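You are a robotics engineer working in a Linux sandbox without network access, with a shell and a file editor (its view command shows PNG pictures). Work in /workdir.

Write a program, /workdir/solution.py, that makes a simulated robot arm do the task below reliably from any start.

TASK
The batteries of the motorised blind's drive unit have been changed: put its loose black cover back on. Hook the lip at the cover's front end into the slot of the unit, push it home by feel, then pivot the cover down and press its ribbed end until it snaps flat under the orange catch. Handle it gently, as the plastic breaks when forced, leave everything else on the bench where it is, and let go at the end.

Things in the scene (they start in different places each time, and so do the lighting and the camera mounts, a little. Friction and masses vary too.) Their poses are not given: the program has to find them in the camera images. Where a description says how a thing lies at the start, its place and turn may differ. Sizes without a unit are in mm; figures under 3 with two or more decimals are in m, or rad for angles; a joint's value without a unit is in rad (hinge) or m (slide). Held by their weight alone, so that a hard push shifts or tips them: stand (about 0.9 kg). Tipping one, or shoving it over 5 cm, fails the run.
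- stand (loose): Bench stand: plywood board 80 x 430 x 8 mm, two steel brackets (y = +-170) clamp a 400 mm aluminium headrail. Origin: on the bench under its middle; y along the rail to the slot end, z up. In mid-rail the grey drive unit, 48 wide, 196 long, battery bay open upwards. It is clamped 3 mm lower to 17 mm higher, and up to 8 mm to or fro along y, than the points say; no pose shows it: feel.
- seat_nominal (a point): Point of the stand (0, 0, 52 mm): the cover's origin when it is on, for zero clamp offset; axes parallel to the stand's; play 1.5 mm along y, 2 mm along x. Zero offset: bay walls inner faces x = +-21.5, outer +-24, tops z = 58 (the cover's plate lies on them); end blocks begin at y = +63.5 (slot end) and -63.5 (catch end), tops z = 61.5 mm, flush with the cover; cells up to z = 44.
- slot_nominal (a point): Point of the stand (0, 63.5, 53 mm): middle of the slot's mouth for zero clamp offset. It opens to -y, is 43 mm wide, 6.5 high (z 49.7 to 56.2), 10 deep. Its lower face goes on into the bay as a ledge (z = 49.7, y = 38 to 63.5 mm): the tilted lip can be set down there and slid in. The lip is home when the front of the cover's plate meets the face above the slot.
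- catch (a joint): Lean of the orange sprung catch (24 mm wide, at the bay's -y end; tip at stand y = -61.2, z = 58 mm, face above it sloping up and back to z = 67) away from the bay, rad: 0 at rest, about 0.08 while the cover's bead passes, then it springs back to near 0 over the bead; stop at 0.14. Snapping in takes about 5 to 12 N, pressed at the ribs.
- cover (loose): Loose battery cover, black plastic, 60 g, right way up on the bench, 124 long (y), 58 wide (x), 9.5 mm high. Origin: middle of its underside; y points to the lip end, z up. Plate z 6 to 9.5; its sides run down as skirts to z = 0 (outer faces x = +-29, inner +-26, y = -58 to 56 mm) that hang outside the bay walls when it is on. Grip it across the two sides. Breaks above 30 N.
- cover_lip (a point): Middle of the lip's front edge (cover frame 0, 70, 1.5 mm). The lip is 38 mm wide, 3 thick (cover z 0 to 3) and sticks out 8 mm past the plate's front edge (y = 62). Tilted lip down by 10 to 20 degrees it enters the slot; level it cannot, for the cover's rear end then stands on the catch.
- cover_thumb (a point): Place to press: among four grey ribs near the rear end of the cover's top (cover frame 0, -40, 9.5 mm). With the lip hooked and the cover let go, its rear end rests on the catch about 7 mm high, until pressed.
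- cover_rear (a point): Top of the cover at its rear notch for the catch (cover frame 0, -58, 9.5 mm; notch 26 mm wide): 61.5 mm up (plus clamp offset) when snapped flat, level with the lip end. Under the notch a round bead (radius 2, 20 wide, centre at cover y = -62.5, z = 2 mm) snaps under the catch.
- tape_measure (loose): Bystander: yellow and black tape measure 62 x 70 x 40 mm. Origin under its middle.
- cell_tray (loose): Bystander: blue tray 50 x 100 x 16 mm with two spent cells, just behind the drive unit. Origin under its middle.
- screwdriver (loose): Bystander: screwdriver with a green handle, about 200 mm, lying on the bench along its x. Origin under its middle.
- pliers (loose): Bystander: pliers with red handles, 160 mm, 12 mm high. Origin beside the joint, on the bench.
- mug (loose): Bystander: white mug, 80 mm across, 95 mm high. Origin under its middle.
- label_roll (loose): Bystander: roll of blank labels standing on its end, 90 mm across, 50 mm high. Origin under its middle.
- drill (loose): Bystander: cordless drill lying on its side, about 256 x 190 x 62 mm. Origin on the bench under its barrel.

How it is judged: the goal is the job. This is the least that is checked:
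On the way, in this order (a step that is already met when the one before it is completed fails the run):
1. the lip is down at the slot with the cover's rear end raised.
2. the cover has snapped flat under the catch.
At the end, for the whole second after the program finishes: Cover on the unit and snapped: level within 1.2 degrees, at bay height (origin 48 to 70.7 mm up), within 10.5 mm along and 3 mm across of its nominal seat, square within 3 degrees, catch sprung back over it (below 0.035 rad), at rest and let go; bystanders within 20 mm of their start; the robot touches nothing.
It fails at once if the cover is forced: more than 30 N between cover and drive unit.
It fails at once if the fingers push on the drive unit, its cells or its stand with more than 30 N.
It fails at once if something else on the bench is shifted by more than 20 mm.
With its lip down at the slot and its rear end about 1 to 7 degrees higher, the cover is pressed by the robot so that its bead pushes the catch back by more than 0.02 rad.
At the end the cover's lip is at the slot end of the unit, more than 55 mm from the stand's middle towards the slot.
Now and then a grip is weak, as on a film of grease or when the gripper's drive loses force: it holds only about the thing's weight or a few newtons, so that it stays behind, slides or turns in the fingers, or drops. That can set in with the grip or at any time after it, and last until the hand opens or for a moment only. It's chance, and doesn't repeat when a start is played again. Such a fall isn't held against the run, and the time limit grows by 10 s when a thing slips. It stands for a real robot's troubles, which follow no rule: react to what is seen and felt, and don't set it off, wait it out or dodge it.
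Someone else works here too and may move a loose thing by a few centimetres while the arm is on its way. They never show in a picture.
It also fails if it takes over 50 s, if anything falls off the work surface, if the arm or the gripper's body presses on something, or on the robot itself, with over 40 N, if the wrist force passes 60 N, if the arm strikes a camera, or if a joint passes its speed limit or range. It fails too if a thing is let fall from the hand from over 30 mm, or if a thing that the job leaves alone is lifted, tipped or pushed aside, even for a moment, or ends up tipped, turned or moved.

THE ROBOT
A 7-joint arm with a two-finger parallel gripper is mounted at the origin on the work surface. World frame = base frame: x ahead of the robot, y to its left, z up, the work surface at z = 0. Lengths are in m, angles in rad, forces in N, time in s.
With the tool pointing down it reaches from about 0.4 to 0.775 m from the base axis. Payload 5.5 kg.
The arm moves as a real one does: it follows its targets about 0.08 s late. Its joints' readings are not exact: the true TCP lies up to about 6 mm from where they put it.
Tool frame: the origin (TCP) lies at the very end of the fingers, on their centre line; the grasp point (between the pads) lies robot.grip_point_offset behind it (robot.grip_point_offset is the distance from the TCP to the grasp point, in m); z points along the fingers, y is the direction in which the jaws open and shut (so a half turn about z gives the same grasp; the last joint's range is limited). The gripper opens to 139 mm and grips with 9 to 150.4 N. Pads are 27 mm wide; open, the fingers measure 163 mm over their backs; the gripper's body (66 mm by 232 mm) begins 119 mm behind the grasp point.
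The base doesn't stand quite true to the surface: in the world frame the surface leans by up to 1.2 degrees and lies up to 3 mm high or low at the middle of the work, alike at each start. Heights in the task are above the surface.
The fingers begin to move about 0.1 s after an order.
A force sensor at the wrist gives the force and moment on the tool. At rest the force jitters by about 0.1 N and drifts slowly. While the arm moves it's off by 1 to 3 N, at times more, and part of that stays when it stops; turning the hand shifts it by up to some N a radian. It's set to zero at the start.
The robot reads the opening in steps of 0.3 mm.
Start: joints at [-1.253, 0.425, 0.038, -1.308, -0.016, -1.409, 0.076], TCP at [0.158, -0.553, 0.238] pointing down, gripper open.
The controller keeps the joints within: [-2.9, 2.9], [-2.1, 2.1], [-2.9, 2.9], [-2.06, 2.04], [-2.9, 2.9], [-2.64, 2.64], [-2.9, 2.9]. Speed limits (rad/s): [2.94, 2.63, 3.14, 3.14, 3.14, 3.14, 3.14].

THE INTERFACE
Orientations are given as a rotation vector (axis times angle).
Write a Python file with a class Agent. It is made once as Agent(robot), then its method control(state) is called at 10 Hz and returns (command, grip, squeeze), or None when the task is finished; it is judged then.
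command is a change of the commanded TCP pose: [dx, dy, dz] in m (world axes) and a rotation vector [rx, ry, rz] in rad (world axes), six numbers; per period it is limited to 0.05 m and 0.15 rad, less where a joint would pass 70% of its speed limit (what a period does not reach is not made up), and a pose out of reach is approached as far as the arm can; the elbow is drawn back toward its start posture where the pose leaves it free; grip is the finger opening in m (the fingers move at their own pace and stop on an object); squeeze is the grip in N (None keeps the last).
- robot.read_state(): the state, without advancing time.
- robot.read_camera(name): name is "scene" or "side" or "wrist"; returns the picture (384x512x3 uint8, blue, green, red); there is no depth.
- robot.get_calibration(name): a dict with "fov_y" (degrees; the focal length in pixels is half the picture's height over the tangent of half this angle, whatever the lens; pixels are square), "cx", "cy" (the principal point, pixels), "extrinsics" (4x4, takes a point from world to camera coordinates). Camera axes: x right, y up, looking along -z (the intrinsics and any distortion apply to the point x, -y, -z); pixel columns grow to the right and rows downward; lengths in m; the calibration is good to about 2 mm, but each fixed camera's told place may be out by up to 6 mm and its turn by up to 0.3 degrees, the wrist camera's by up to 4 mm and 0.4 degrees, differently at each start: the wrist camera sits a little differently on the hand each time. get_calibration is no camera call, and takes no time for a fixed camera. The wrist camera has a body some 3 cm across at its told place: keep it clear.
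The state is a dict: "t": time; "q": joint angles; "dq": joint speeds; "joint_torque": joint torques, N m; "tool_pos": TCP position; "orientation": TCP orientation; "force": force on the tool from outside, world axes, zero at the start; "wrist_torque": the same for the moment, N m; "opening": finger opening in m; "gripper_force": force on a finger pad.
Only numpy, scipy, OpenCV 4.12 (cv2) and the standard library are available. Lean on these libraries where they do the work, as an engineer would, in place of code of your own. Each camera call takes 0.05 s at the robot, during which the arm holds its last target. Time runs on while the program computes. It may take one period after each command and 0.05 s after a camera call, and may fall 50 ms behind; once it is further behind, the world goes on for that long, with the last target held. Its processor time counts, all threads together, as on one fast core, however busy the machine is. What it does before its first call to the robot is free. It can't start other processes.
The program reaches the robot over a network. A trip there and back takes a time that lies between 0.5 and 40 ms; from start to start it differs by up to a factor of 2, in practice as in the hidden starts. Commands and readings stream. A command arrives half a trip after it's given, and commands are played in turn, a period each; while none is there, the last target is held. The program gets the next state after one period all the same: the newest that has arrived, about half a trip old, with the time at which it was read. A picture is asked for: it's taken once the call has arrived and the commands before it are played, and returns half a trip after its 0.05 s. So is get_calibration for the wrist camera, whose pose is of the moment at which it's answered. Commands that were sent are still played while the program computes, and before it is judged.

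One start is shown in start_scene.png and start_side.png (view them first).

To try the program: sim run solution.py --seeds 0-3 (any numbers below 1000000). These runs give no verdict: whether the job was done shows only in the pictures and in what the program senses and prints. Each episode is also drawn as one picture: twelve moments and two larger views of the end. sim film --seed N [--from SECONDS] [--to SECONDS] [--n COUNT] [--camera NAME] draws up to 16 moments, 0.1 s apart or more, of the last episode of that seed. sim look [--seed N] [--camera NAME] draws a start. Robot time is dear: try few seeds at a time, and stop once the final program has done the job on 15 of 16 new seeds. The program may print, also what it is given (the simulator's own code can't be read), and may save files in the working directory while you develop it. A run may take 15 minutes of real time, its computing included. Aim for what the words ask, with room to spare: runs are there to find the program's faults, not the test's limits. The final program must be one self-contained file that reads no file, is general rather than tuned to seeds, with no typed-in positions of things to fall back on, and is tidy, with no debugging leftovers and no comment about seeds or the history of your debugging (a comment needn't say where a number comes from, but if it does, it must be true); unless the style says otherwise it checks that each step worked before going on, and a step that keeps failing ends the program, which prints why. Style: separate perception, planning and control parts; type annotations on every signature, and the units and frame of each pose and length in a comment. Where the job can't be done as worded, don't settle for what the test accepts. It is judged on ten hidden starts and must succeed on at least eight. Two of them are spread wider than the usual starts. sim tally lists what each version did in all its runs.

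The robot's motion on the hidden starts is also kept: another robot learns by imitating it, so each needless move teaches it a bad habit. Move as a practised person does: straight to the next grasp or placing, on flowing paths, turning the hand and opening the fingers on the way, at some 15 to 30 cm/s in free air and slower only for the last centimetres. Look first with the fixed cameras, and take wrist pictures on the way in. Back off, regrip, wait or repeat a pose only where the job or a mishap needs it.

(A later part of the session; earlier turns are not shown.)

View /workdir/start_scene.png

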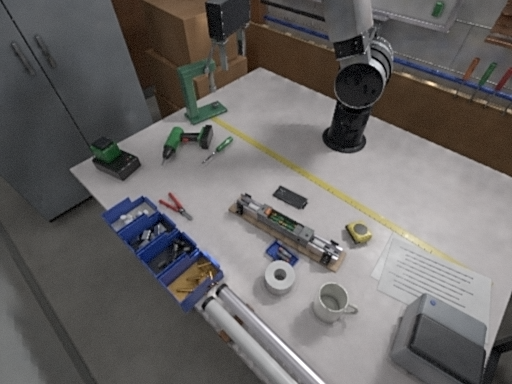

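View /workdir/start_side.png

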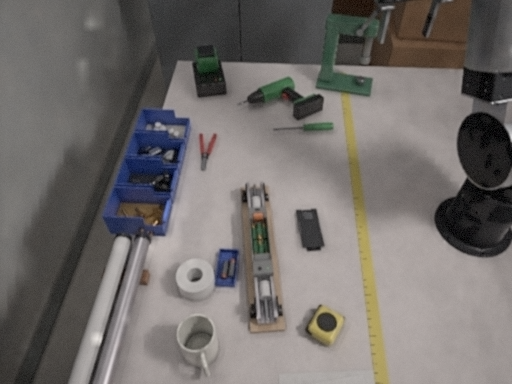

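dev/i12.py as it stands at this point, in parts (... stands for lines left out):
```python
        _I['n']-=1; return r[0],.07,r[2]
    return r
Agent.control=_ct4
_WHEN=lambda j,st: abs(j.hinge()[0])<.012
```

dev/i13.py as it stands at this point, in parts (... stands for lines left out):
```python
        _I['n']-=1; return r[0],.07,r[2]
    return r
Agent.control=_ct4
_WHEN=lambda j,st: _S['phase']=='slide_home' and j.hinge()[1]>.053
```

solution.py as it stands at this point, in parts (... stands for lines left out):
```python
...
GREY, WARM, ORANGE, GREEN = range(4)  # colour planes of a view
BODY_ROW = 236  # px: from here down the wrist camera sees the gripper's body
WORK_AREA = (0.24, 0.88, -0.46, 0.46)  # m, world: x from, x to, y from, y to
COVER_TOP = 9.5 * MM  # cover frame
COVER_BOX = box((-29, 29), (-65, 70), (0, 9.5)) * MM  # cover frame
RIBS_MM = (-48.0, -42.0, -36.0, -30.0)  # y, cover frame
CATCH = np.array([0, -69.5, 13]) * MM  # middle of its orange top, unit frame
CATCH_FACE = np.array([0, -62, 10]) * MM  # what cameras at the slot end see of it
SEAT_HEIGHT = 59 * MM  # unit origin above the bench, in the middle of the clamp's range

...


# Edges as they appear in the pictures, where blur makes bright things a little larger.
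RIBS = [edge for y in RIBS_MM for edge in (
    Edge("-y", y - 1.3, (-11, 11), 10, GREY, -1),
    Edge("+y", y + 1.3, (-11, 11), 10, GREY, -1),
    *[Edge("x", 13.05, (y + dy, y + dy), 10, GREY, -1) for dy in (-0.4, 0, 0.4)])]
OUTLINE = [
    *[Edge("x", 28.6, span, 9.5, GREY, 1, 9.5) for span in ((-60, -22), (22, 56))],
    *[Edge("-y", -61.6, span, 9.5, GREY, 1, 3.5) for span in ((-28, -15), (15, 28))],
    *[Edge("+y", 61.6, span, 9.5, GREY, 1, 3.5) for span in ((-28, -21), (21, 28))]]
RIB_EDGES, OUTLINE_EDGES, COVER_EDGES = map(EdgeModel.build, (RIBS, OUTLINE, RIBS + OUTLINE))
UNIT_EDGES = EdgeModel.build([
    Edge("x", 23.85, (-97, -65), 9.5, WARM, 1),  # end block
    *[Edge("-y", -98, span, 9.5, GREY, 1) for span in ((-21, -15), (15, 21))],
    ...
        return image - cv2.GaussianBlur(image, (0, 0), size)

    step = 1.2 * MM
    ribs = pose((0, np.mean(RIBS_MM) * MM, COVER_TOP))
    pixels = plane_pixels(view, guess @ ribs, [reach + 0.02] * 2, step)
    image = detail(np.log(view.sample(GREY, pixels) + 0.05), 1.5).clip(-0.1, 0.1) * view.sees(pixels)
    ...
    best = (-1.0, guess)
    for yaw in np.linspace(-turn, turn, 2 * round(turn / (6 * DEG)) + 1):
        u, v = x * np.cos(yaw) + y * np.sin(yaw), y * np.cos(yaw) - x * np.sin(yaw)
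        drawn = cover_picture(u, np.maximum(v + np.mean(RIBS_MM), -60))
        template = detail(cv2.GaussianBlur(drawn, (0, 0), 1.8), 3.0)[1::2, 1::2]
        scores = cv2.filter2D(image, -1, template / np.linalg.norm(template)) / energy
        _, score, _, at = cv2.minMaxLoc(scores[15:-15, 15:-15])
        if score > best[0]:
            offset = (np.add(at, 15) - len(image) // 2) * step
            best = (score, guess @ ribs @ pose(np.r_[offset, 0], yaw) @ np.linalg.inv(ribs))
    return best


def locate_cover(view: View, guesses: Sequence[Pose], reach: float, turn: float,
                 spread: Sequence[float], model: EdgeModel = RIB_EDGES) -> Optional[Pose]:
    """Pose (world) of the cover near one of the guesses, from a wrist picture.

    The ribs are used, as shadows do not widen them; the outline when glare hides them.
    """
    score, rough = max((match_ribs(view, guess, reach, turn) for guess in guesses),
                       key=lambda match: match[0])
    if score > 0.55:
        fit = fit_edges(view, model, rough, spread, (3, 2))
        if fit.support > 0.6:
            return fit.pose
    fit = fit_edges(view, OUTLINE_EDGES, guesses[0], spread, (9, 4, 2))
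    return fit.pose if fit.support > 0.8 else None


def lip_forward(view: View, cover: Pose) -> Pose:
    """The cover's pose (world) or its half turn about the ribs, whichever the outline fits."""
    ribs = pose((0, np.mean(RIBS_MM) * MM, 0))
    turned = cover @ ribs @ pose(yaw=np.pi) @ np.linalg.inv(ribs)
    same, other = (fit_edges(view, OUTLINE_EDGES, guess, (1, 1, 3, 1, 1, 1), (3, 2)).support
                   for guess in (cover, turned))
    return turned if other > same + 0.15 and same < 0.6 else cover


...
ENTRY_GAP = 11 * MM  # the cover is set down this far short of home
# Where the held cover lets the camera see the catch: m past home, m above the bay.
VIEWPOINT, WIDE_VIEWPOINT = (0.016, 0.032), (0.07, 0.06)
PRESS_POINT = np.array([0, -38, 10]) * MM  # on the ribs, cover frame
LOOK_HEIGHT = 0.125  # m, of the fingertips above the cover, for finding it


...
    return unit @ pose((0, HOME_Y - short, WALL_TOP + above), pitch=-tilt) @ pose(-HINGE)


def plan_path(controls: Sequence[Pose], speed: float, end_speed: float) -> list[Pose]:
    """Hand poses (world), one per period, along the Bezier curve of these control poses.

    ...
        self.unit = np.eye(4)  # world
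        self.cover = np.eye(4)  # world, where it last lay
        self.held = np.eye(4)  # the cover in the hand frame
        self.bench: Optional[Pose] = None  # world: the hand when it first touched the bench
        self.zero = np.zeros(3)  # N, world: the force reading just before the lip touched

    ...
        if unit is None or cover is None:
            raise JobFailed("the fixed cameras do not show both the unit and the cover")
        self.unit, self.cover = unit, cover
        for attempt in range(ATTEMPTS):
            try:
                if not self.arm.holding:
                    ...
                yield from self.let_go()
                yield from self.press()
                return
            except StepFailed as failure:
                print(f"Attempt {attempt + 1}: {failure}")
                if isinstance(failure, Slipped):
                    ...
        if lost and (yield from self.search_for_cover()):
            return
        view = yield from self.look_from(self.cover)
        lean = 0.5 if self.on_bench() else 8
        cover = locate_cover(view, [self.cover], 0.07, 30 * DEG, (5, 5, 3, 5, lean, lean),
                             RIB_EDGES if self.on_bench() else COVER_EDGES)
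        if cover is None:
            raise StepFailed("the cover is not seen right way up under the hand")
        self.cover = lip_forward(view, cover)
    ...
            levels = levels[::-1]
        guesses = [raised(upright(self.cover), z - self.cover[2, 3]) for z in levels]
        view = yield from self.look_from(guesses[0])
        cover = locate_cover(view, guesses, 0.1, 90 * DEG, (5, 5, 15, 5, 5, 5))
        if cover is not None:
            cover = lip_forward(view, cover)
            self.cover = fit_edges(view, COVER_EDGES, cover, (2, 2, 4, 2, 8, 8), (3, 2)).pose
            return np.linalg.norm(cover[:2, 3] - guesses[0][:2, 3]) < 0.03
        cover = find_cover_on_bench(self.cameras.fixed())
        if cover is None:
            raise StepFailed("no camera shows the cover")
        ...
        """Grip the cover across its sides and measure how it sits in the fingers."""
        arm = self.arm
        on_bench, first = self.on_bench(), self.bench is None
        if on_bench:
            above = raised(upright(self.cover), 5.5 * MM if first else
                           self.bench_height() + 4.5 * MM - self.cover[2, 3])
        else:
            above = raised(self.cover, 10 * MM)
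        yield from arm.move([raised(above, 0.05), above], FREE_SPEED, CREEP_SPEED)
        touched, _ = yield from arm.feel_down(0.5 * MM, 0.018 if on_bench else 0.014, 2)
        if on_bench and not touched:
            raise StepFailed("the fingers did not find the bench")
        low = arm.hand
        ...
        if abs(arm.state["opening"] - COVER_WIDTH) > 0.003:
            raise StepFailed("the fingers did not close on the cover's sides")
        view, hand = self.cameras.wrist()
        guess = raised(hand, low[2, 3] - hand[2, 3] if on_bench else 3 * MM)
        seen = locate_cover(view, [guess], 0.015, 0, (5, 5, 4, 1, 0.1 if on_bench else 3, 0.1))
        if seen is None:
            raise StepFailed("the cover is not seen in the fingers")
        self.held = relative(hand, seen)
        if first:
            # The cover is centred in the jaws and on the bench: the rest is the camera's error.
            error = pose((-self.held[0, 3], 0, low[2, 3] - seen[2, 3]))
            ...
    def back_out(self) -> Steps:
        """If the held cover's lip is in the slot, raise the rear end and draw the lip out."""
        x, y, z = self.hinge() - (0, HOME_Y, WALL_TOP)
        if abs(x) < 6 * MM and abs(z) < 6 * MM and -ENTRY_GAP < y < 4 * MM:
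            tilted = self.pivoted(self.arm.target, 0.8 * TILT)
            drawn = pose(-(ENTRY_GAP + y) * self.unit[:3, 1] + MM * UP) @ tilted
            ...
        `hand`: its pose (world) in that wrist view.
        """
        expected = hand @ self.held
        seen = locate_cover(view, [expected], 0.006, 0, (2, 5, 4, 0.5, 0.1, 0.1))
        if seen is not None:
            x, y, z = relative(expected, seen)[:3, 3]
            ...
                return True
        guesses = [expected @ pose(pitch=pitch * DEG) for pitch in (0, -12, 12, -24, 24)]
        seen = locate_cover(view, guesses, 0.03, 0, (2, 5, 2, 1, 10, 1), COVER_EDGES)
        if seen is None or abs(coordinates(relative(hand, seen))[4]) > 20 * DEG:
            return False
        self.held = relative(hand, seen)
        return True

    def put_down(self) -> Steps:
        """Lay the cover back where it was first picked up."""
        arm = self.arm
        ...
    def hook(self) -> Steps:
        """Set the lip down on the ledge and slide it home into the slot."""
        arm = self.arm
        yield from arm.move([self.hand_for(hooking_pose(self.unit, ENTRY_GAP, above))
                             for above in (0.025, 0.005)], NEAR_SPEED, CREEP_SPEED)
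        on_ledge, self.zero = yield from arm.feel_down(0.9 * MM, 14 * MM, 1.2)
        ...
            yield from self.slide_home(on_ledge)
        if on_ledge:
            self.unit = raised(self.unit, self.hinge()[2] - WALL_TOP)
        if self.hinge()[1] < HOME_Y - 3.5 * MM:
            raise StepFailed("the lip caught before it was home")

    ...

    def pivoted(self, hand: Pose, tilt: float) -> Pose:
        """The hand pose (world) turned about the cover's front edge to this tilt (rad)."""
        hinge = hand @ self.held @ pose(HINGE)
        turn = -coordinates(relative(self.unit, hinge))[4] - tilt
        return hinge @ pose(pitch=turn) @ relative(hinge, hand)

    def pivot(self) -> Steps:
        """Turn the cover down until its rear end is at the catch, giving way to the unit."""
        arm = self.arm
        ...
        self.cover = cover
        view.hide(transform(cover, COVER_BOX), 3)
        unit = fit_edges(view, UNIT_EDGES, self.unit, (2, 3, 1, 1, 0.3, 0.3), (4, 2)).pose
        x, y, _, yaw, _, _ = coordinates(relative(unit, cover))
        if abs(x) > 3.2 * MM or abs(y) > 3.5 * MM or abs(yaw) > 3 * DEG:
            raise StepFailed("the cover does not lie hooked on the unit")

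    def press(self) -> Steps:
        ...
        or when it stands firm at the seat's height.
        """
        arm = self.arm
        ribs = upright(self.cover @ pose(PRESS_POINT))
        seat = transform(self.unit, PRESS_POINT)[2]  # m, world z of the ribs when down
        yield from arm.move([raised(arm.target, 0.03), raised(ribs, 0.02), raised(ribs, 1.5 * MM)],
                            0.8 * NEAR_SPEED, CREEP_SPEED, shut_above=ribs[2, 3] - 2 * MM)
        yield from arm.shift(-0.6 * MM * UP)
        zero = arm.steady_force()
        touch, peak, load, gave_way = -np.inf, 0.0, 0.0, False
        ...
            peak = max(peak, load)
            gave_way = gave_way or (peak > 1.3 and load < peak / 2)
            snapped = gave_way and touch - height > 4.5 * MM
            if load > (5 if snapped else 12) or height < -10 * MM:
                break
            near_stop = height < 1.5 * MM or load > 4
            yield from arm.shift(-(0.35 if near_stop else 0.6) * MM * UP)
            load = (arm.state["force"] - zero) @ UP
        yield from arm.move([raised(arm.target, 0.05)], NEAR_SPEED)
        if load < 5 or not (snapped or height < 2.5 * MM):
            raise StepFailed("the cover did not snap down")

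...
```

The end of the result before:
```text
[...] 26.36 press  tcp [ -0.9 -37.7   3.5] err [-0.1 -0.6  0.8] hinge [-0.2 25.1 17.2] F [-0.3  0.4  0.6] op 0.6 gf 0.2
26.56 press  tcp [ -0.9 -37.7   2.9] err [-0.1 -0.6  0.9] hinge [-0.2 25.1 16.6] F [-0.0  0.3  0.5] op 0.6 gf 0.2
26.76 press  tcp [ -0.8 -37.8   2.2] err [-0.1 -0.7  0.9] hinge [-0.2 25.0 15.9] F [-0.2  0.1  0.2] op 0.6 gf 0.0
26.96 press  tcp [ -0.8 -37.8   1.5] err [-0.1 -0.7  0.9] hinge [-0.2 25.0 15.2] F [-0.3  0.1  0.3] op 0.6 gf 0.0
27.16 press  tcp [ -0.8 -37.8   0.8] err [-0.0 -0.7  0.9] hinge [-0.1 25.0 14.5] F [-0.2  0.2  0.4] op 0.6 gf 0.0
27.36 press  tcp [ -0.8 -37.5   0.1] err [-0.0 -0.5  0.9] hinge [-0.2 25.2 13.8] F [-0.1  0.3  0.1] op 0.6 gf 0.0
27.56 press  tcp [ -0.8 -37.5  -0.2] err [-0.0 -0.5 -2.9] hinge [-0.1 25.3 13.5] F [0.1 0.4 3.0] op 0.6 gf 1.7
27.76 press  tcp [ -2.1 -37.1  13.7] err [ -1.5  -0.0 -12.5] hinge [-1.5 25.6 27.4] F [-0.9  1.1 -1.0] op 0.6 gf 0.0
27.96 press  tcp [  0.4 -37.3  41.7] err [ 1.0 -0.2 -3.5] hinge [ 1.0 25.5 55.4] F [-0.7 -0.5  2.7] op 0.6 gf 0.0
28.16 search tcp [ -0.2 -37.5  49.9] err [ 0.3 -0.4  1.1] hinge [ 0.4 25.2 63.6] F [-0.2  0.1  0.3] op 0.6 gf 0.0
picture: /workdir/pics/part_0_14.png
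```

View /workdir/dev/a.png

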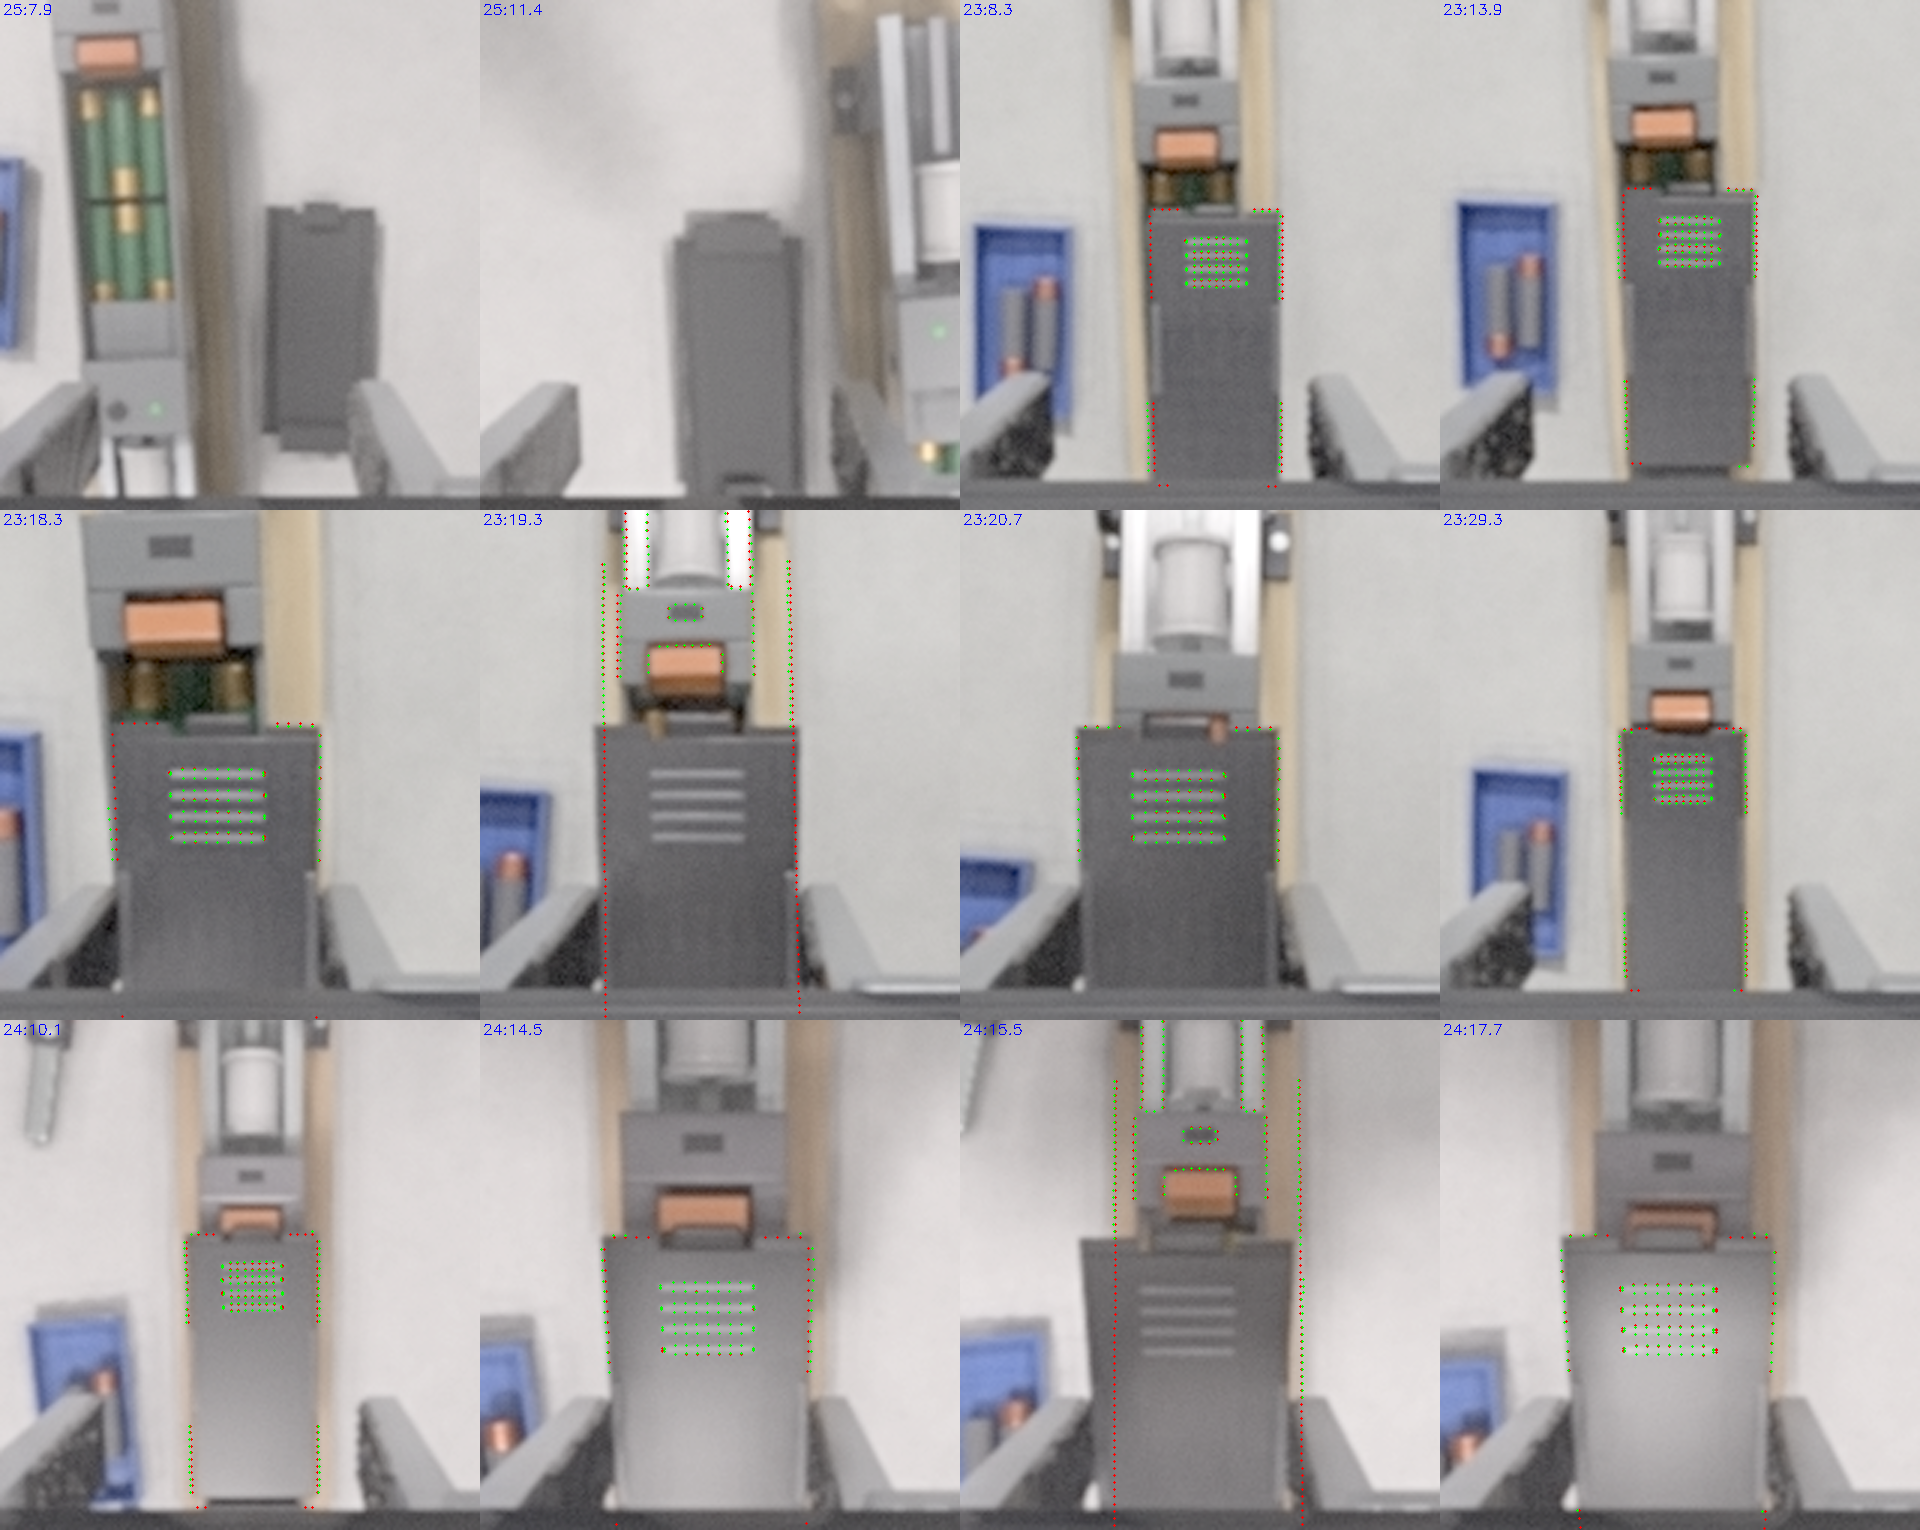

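```bash
cd /workdir; python3 - <<'E'
exec(open('dev/ed.py').read())
rep("RIB_EDGES, OUTLINE_EDGES, COVER_EDGES = map(EdgeModel.build, (RIBS, OUTLINE, RIBS + OUTLINE))\n","")
rep("RIBS = [edge for y in RIBS_MM","RIB_EDGES = EdgeModel.build([edge for y in RIBS_MM");rep("for dy in (-0.4, 0, 0.4)])]","for dy in (-0.4, 0, 0.4)])])")
rep("OUTLINE = [\n","OUTLINE_EDGES = EdgeModel.build([\n");rep("((-28, -21), (21, 28))]]","((-28, -21), (21, 28))]])")
rep("RIBS_MM = (-48.0, -42.0, -36.0, -30.0)  # y, cover frame\n","RIBS_MM = (-48.0, -42.0, -36.0, -30.0)  # y, cover frame\nRIBS = np.array([0, np.mean(RIBS_MM), 10]) * MM  # middle of their tops, cover frame\n")
rep("COVER_TOP = 9.5 * MM  # cover frame\n","")
rep("pose((0, np.mean(RIBS_MM) * MM, COVER_TOP))","pose(RIBS)");rep("pose((0, np.mean(RIBS_MM) * MM, 0))","pose(RIBS)");rep("v + np.mean(RIBS_MM)","v + RIBS[1] / MM")
rep("PRESS_POINT = np.array([0, -38, 10]) * MM  # on the ribs, cover frame\n","");rep("PRESS_POINT","RIBS")
rep("spread: Sequence[float], model: EdgeModel = RIB_EDGES)","spread: Sequence[float])");rep("fit_edges(view, model, rough","fit_edges(view, RIB_EDGES, rough")
rep('''    fit = fit_edges(view, OUTLINE_EDGES, guesses[0], spread, (9, 4, 2))
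    return fit.pose if fit.support > 0.8 else None
''','''    fit = fit_edges(view, OUTLINE_EDGES, guesses[0], spread, (9, 4, 2))
    glare = view.sample(GREY, plane_pixels(view, fit.pose @ pose(RIBS), (0.01, 0.01), MM)).mean()
    return fit.pose if fit.support > 0.8 and glare > 0.7 else None
''')
rep("    The ribs are used, as shadows do not widen them; the outline when glare hides them.\n","    It is sought within `reach` m and `turn` rad; `spread` is as for `fit_edges`. The ribs are\n    used, as shadows do not widen them; the outline only when glare hides them.\n")
rep("def plan_path",'''def turned(frame: Pose, point: Array, pitch: float) -> Pose:
    """A body's pose after pitching (rad) about a point (m) of its own frame."""
    return frame @ pose(point, pitch=pitch) @ pose(-point)


def plan_path''')
rep('''    ribs = pose(RIBS)
    turned = cover @ ribs @ pose(yaw=np.pi) @ np.linalg.inv(ribs)
''','''    reverse = cover @ pose(RIBS, np.pi) @ pose(-RIBS)
''');rep("(cover, turned))\n    return turned if","(cover, reverse))\n    return reverse if")
rep("guess @ ribs @ pose(np.r_[offset, 0], yaw) @ np.linalg.inv(ribs)","guess @ pose(RIBS + np.r_[offset, 0], yaw) @ pose(-RIBS)")
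rep("    ribs = pose(RIBS)\n    pixels = plane_pixels(view, guess @ ribs,","    pixels = plane_pixels(view, guess @ pose(RIBS),")
rep("        self.bench: Optional","        self.held_exactly = False  # gripped flat on the bench and not moved in the fingers since\n        self.bench: Optional")
cut("        for attempt in range(ATTEMPTS):","            except StepFailed",'''        pressed = 0
        for attempt in range(ATTEMPTS):
            try:
                hooked = False
                if not self.arm.holding:
                    yield from self.reach_for_cover(lost=attempt > 0)
                    hooked = pressed < 2 and lies_hooked(self.cover, self.unit)
                    if not hooked:
                        yield from self.pick()
                if not hooked:
                    yield from self.carry()
                    yield from self.hook()
                    yield from self.pivot()
                    yield from self.let_go()
                pressed += 1
                yield from self.press()
                return
''')
rep("def plan_path",'''def lies_hooked(cover: Pose, unit: Pose) -> bool:
    """Whether the cover (world) lies square on the unit (world) with its lip in the slot."""
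    x, y, z, yaw, _, _ = coordinates(relative(unit, cover))
    return abs(x) < 3.2 * MM and abs(y) < 3.5 * MM and abs(z) < 14 * MM and abs(yaw) < 3 * DEG


def plan_path''')
cut("        x, y, _, yaw, _, _ = coordinates(relative(unit, cover))\n        if abs(x) > 3.2","            raise StepFailed(\"the cover does not lie","        if not lies_hooked(cover, unit):\n")
cut("        lean = 0.5 if","        if cover is None:","        cover = locate_cover(view, [self.cover], 0.07, 30 * DEG, (5, 5, 3, 5, 0.5, 0.5))\n")
cut("        cover = locate_cover(view, guesses, 0.1","            return np.linalg.norm",'''        cover = locate_cover(view, guesses, 0.1, 90 * DEG, (5, 5, 15, 5, 1, 1))
        if cover is not None:
            self.cover = lip_forward(view, cover)
''')
rep("return np.linalg.norm(cover[:2, 3] - guesses[0][:2, 3]) < 0.03","return np.linalg.norm(self.cover[:2, 3] - guesses[0][:2, 3]) < 0.03")
cut("        if on_bench:\n            above","        if on_bench and not touched",'''        stride = 0.5 * MM
        if on_bench:
            above = raised(upright(self.cover), 5.5 * MM if first else
                           self.bench_height() + 4.5 * MM - self.cover[2, 3])
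        else:
            x, y, _ = relative(self.unit, self.cover)[:3, 3]
            if abs(x) < 8 * MM:  # the fingers pass on both sides of the unit
                stride = 1.5 * MM
                if y < 3 * MM:  # the rear end lies on the catch
                    self.cover = turned(upright(self.cover), RIBS, -REST_TILT)
            above = raised(self.cover, 12 * MM)
        yield from arm.move([raised(above, 0.05), above], FREE_SPEED, CREEP_SPEED)
        touched, _ = yield from arm.feel_down(stride, 0.018, 2)
''')
cut("        guess = raised(hand, low","        if seen is None",'''        guess = raised(hand, low[2, 3] - hand[2, 3] if on_bench else 5 * MM)
        seen = locate_cover(view, [guess], 0.015, 0, (5, 5, 4, 1, 0.1, 0.1))
''')
rep("        self.held = relative(hand, seen)\n        if first:","        self.held, self.held_exactly = relative(hand, seen), on_bench\n        if first:")
rep("abs(z) < 6 * MM and -ENTRY_GAP","abs(z) < 8 * MM and -ENTRY_GAP")
cut("        seen = locate_cover(view, [expected], 0.006","    def put_down",'''        seen = locate_cover(view, [expected], 0.03, 0, (2, 5, 6, 0.5, 0.1, 0.1))
        if seen is None:
            return False
        shift = transform(relative(expected, seen), RIBS) - RIBS
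        if np.all(abs(shift) < np.array([1, 0.8, 3.5]) * MM):
            return True
        # Ribs that have risen or sunk are taken to have turned about the pads.
        pitch = np.arctan2(-shift[2], -RIBS[1] - shift[1])
        self.held, self.held_exactly = relative(hand, turned(seen, RIBS, pitch)), False
        return abs(coordinates(self.held)[4]) < 20 * DEG and abs(self.held[1, 3]) < 0.025

''')
cut("        yield from arm.move([self.hand_for(hooking_pose(self.unit, ENTRY_GAP, above))","        if self.hinge()[1] < HOME_Y - 3.5",'''        doubt = 5 * MM if self.held_exactly else 9 * MM  # of the ledge's height under the lip
        yield from arm.move([self.hand_for(hooking_pose(self.unit, ENTRY_GAP, above))
                             for above in (0.025, doubt)], NEAR_SPEED, CREEP_SPEED)
        on_ledge, self.zero = yield from arm.feel_down(0.9 * MM, 2 * doubt + 4 * MM, 1.2)
        self.check_grip()
        yield from self.slide_home(on_ledge)
        if self.check_grip():
            yield from self.slide_home(on_ledge)
        miss = self.hinge()[2] - WALL_TOP
        if on_ledge and self.held_exactly:
            self.unit = raised(self.unit, miss)
        elif not self.held_exactly:
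            self.held = turned(self.held, RIBS, -miss / (HINGE - RIBS)[1])
''')
cut("        hinge = hand @ self.held @ pose(HINGE)","    def pivot(",'''        cover = hand @ self.held
        return self.hand_for(turned(cover, HINGE, -coordinates(relative(self.unit, cover))[4] - tilt))

''')
rep("or height < -10 * MM:","or arm.hand[2, 3] < ribs[2, 3] - 0.018:")
rep("near_stop = height < 1.5 * MM or load > 4","near_stop = height < 1.5 * MM or touch - height > 5.5 * MM or load > 4")
rep("height < 2.5 * MM):","height < 3 * MM):")
rep('''        yield from arm.move([raised(arm.target, 0.03), raised(ribs, 0.02), raised(ribs, 1.5 * MM)],
                            0.8 * NEAR_SPEED, CREEP_SPEED, shut_above=ribs[2, 3] - 2 * MM)
''','''        over = [raised(ribs, 0.02), raised(ribs, 1.5 * MM)]
        if arm.target[2, 3] < over[0][2, 3]:
            over.insert(0, raised(arm.target, over[0][2, 3] + 2 * MM - arm.target[2, 3]))
        yield from arm.move(over, 0.8 * NEAR_SPEED, CREEP_SPEED, shut_above=ribs[2, 3] - 2 * MM)
''')
save()
E
sed -i 's/COVER_EDGES/RIB_EDGES/' dev/full.py dev/show.py
cat > dev/inj.sh <<'E'
cd /workdir; (cat dev/inj.py; echo "_WHEN=lambda j,st: $2") > dev/i$1.py; cat solution.py dev/tail.py dev/i$1.py > dev_run$1.py; sim run dev_run$1.py --seeds $1 | grep -v -E "back_out|slide_home|look_from|find_unit|drawn| run$" | cut -c1-200
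E
sh dev/inj.sh 12 "abs(j.hinge()[0])<.012"; sh dev/inj.sh 13 "_S['phase']=='slide_home' and j.hinge()[1]>.053"; sh dev/inj.sh 15 "_S['phase']=='pivot'";  sh dev/inj.sh 16 "_S['phase']=='hook' and j.hinge()[2]<.025"
```

```text
seed 12: ran (21.52 s, 0.34 s of it while the program computed)
  peaks (forces smoothed over 0.04 s; joint_speed as a share of its limit): {'wrist_N': 17.46, 'joint_speed': 0.26}
  printed:
      0.0 find_cover_on_bench [518.  99.   0.   8.   0.   0.] cpu 0.151
    0.0 reach_for_cover
          ribs 0.79  3.3 locate_cover [524.29  93.95   4.09   7.17  -0.05  -0.03] cpu 0.020
    3.3 pick
          ribs 0.90  6.1 locate_cover [525.37  93.11   8.56   7.1   -0.07  -0.03] cpu 0.007
    6.1 carry held [ 0.   -0.47 -1.02 -0.06 -0.   -0.  ] bench 4.781437282910145 mount [-18.06 -71.34 237.38]
    INJECT 7.2 [-11.55  82.64  38.54]
    Attempt 1: the cover slipped out of the fingers
    7.4 reach_for_cover
    7.4 search_for_cover
          ribs 0.92      ribs 0.73      ribs 0.40  8.4 locate_cover [645.82  75.7   77.24   4.59   0.06   0.03] cpu 0.148
    8.4 pick
          ribs 0.85  11.2 locate_cover [645.71  74.45  71.83   3.15  -0.01  -0.02] cpu 0.008
    11.2 carry held [-0.69 -0.82  0.19 -1.44  0.   -0.  ] bench 4.781437282910145 mount [-18.06 -71.34 237.38]
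          ribs 0.91  12.2 locate_cover [650.33  78.34 110.99   4.99 -14.95  -0.  ] cpu 0.004
      12.2 locate_unit [653.37  57.49  66.9    6.84  -0.1   -0.3 ] cpu 0.016
    12.2 hook
          ribs 0.88  14.8 locate_cover [655.    46.74  74.97   6.34 -15.18  -0.42] cpu 0.008
          ribs 0.86  15.6 locate_cover [653.93  56.09  74.56   6.58 -15.21  -0.34] cpu 0.008
    15.6 pivot unit [653.37  57.49  66.9    6.84  -0.1   -0.3 ] short 0.2
    16.6 let_go
          ribs 0.89  16.8 locate_cover [653.39  57.59  70.61   6.68  -5.19  -0.25] cpu 0.008
    16.8 press rel [ 0.05  0.1   3.71 -0.12 -5.09  0.04]
    saved r26
seed 13: ran (23.47 s, 0.35 s of it while the program computed)
  peaks (forces smoothed over 0.04 s; joint_speed as a share of its limit): {'wrist_N': 24.38, 'joint_speed': 0.39}; upsets: ['cover was moved 32 mm at 2.1 s']
  printed:
      0.0 find_cover_on_bench [476. -36.   0.  24.   0.   0.] cpu 0.144
    0.0 reach_for_cover
          ribs 0.92  2.9 locate_cover [465.48 -65.68   1.27  24.85  -0.02  -0.  ] cpu 0.016
    2.9 pick
          ribs 0.96  5.4 locate_cover [463.42 -66.36   6.96  24.73  -0.09  -0.02] cpu 0.008
    5.4 carry held [ 0.    0.79 -0.95 -0.1  -0.    0.  ] bench 3.505831500914486 mount [-15.19 -71.37 237.68]
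          ribs 0.96  6.8 locate_cover [593.75  15.27 110.51  12.13 -14.98  -0.  ] cpu 0.008
      6.8 locate_unit [603.74  -5.74  59.82  11.11  -0.21  -0.11] cpu 0.023
    6.8 hook
          ribs 0.83  9.1 locate_cover [605.89 -17.07  62.67  10.97 -15.28  -0.13] cpu 0.008
    INJECT 9.1 [ 0.05 53.47  8.5 ]
    Attempt 1: the cover slipped out of the fingers
    9.4 reach_for_cover
    9.4 search_for_cover
          ribs 0.78      ribs 0.65      ribs 0.43  10.5 locate_cover [604.93 -14.03  68.14  11.27   0.08   0.05] cpu 0.148
    10.5 pick
          ribs 0.97  13.3 locate_cover [604.89 -14.54  65.56  11.26  -5.1    0.04] cpu 0.008
    13.3 carry held [ 0.1   0.55  6.49 -0.02 -0.    0.  ] bench 3.505831500914486 mount [-15.19 -71.37 237.68]
          ribs 0.96  14.7 locate_cover [600.33  11.96 108.28  11.32 -15.21  -0.07] cpu 0.004
      14.7 locate_unit [604.14  -5.94  59.14  11.05  -0.15  -0.03] cpu 0.020
    14.7 hook
          ribs 0.94  16.6 locate_cover [606.21 -16.35  74.64  11.03 -15.24  -0.03] cpu 0.008
          ribs 0.94  17.7 locate_cover [603.73  -4.33  76.23  11.06 -15.22  -0.02] cpu 0.007
    17.7 pivot unit [604.14  -5.94  59.14  11.05  -0.15  -0.03] short -0.3
    18.7 let_go
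          ribs 0.86  18.9 locate_cover [604.21  -6.04  61.06  10.99  -5.49  -0.07] cpu 0.008
    18.9 press rel [ 0.05 -0.12  1.93 -0.05 -5.34 -0.04]
    saved r27
seed 15: ran (24.3 s, 0.36 s of it while the program computed)
  peaks (forces smoothed over 0.04 s; joint_speed as a share of its limit): {'wrist_N': 13.48, 'joint_speed': 0.33}
  printed:
      0.0 find_cover_on_bench [539. -66.   0.   0.   0.   0.] cpu 0.144
    0.0 reach_for_cover
          ribs 0.88  2.9 locate_cover [556.01 -72.09   1.64  -0.05   0.01   0.01] cpu 0.020
    2.9 pick
          ribs 0.95  5.4 locate_cover [560.85 -73.7    4.18  -0.32  -0.08  -0.05] cpu 0.004
    5.4 carry held [ 0.   -1.1  -1.15 -0.26 -0.   -0.  ] bench 3.710699347606587 mount [-21.73 -71.36 240.68]
          ribs 0.96  6.8 locate_cover [673.22 -10.86 109.58  -9.86 -15.01   0.06] cpu 0.008
      6.8 locate_unit [674.5  -39.95  61.32  -9.26   0.03  -0.1 ] cpu 0.012
    6.8 hook
          ribs 0.96  8.8 locate_cover [673.12 -50.43  71.58  -9.29 -15.05  -0.11] cpu 0.008
          ribs 0.95  9.6 locate_cover [674.32 -40.82  72.35  -9.27 -15.06  -0.08] cpu 0.004
    9.6 pivot unit [674.5  -39.95  56.96  -9.26   0.03  -0.1 ] short 2.0
    INJECT 9.6 [-0.03 60.63  6.  ]
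    Attempt 1: the cover slipped out of the fingers
    9.8 reach_for_cover
    9.8 search_for_cover
          ribs 0.83      ribs 0.63      ribs 0.37  10.9 locate_cover [673.99 -40.19  72.41  -9.21   0.01   0.05] cpu 0.136
    10.9 pick
          ribs 0.96  13.8 locate_cover [673.58 -41.39  63.83  -9.49  -5.08   0.01] cpu 0.008
    13.8 carry held [-0.18  0.19  0.47 -0.28  0.    0.  ] bench 3.710699347606587 mount [-21.73 -71.36 240.68]
          ribs 0.93  15.2 locate_cover [675.74 -20.13 102.55  -8.7  -15.01   0.27] cpu 0.008
      15.2 locate_unit [674.37 -40.1   59.81  -9.16  -0.01  -0.13] cpu 0.012
    15.2 hook
          ribs 0.94  17.3 locate_cover [672.64 -50.06  74.11  -9.08 -15.06  -0.1 ] cpu 0.004
          ribs 0.92  18.1 locate_cover [674.33 -40.91  72.45  -9.09 -15.1   -0.1 ] cpu 0.008
    18.1 pivot unit [674.37 -40.1   59.81  -9.16  -0.01  -0.13] short 1.1
    19.0 let_go
          ribs 0.85  19.2 locate_cover [674.12 -41.18  62.34  -9.28  -4.87  -0.1 ] cpu 0.008
    19.2 press rel [-0.07 -1.11  2.53 -0.12 -4.87  0.04]
    saved r28
seed 16: ran (21.48 s, 0.35 s of it while the program computed)
  peaks (forces smoothed over 0.04 s; joint_speed as a share of its limit): {'wrist_N': 19.76, 'joint_speed': 0.3}; upsets: ['cover was moved 20 mm at 1.7 s']
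  printed:
      0.0 find_cover_on_bench [ 485. -168.    0.    4.    0.    0.] cpu 0.144
    0.0 reach_for_cover
          ribs 0.80  2.5 locate_cover [ 504.45 -183.15    3.93    3.64   -0.05   -0.03] cpu 0.020
    2.5 pick
          ribs 0.90  5.7 locate_cover [ 505.47 -183.32    5.94    3.43   -0.1    -0.04] cpu 0.004
    5.7 carry held [ 0.    0.39 -1.14 -0.2  -0.   -0.  ] bench 2.8782151384614174 mount [-18.04 -71.36 238.08]
          ribs 0.95  7.2 locate_cover [661.46 -70.83 111.31  -3.98 -15.03  -0.03] cpu 0.008
      7.2 locate_unit [660.53 -88.42  68.39  -3.51  -0.11  -0.06] cpu 0.012
    7.2 hook
    INJECT 7.7 [ 0.58 53.29 24.78]
    Attempt 1: the cover slipped out of the fingers
    7.9 reach_for_cover
    7.9 search_for_cover
          ribs 0.89      ribs 0.65      ribs 0.37  9.0 locate_cover [659.04 -98.5   83.51  -2.85   0.06   0.08] cpu 0.140
    9.0 pick
          ribs 0.86  11.8 locate_cover [658.72 -99.46  78.38  -3.22  -5.08   0.  ] cpu 0.008
    11.8 carry held [-0.15  0.13  3.87 -0.36 -0.    0.  ] bench 2.8782151384614174 mount [-18.04 -71.36 238.08]
          ribs 0.95  12.7 locate_cover [662.56 -69.18 117.64  -3.49 -15.05  -0.16] cpu 0.008
      12.7 locate_unit [660.65 -88.27  68.79  -3.55  -0.09  -0.1 ] cpu 0.008
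    12.7 hook
          ribs 0.94  14.3 locate_cover [659.94 -98.72  88.5   -3.49 -15.18  -0.08] cpu 0.008
          ribs 0.94  15.4 locate_cover [660.63 -86.61  89.37  -3.52 -15.18  -0.08] cpu 0.004
    15.4 pivot unit [660.65 -88.27  68.79  -3.55  -0.09  -0.1 ] short 0.5
    16.4 let_go
          ribs 0.85  16.6 locate_cover [659.94 -88.84  74.05  -3.7   -4.97  -0.  ] cpu 0.008
    16.6 press rel [-0.66 -0.62  5.26 -0.14 -4.88  0.1 ]
    saved r29
```

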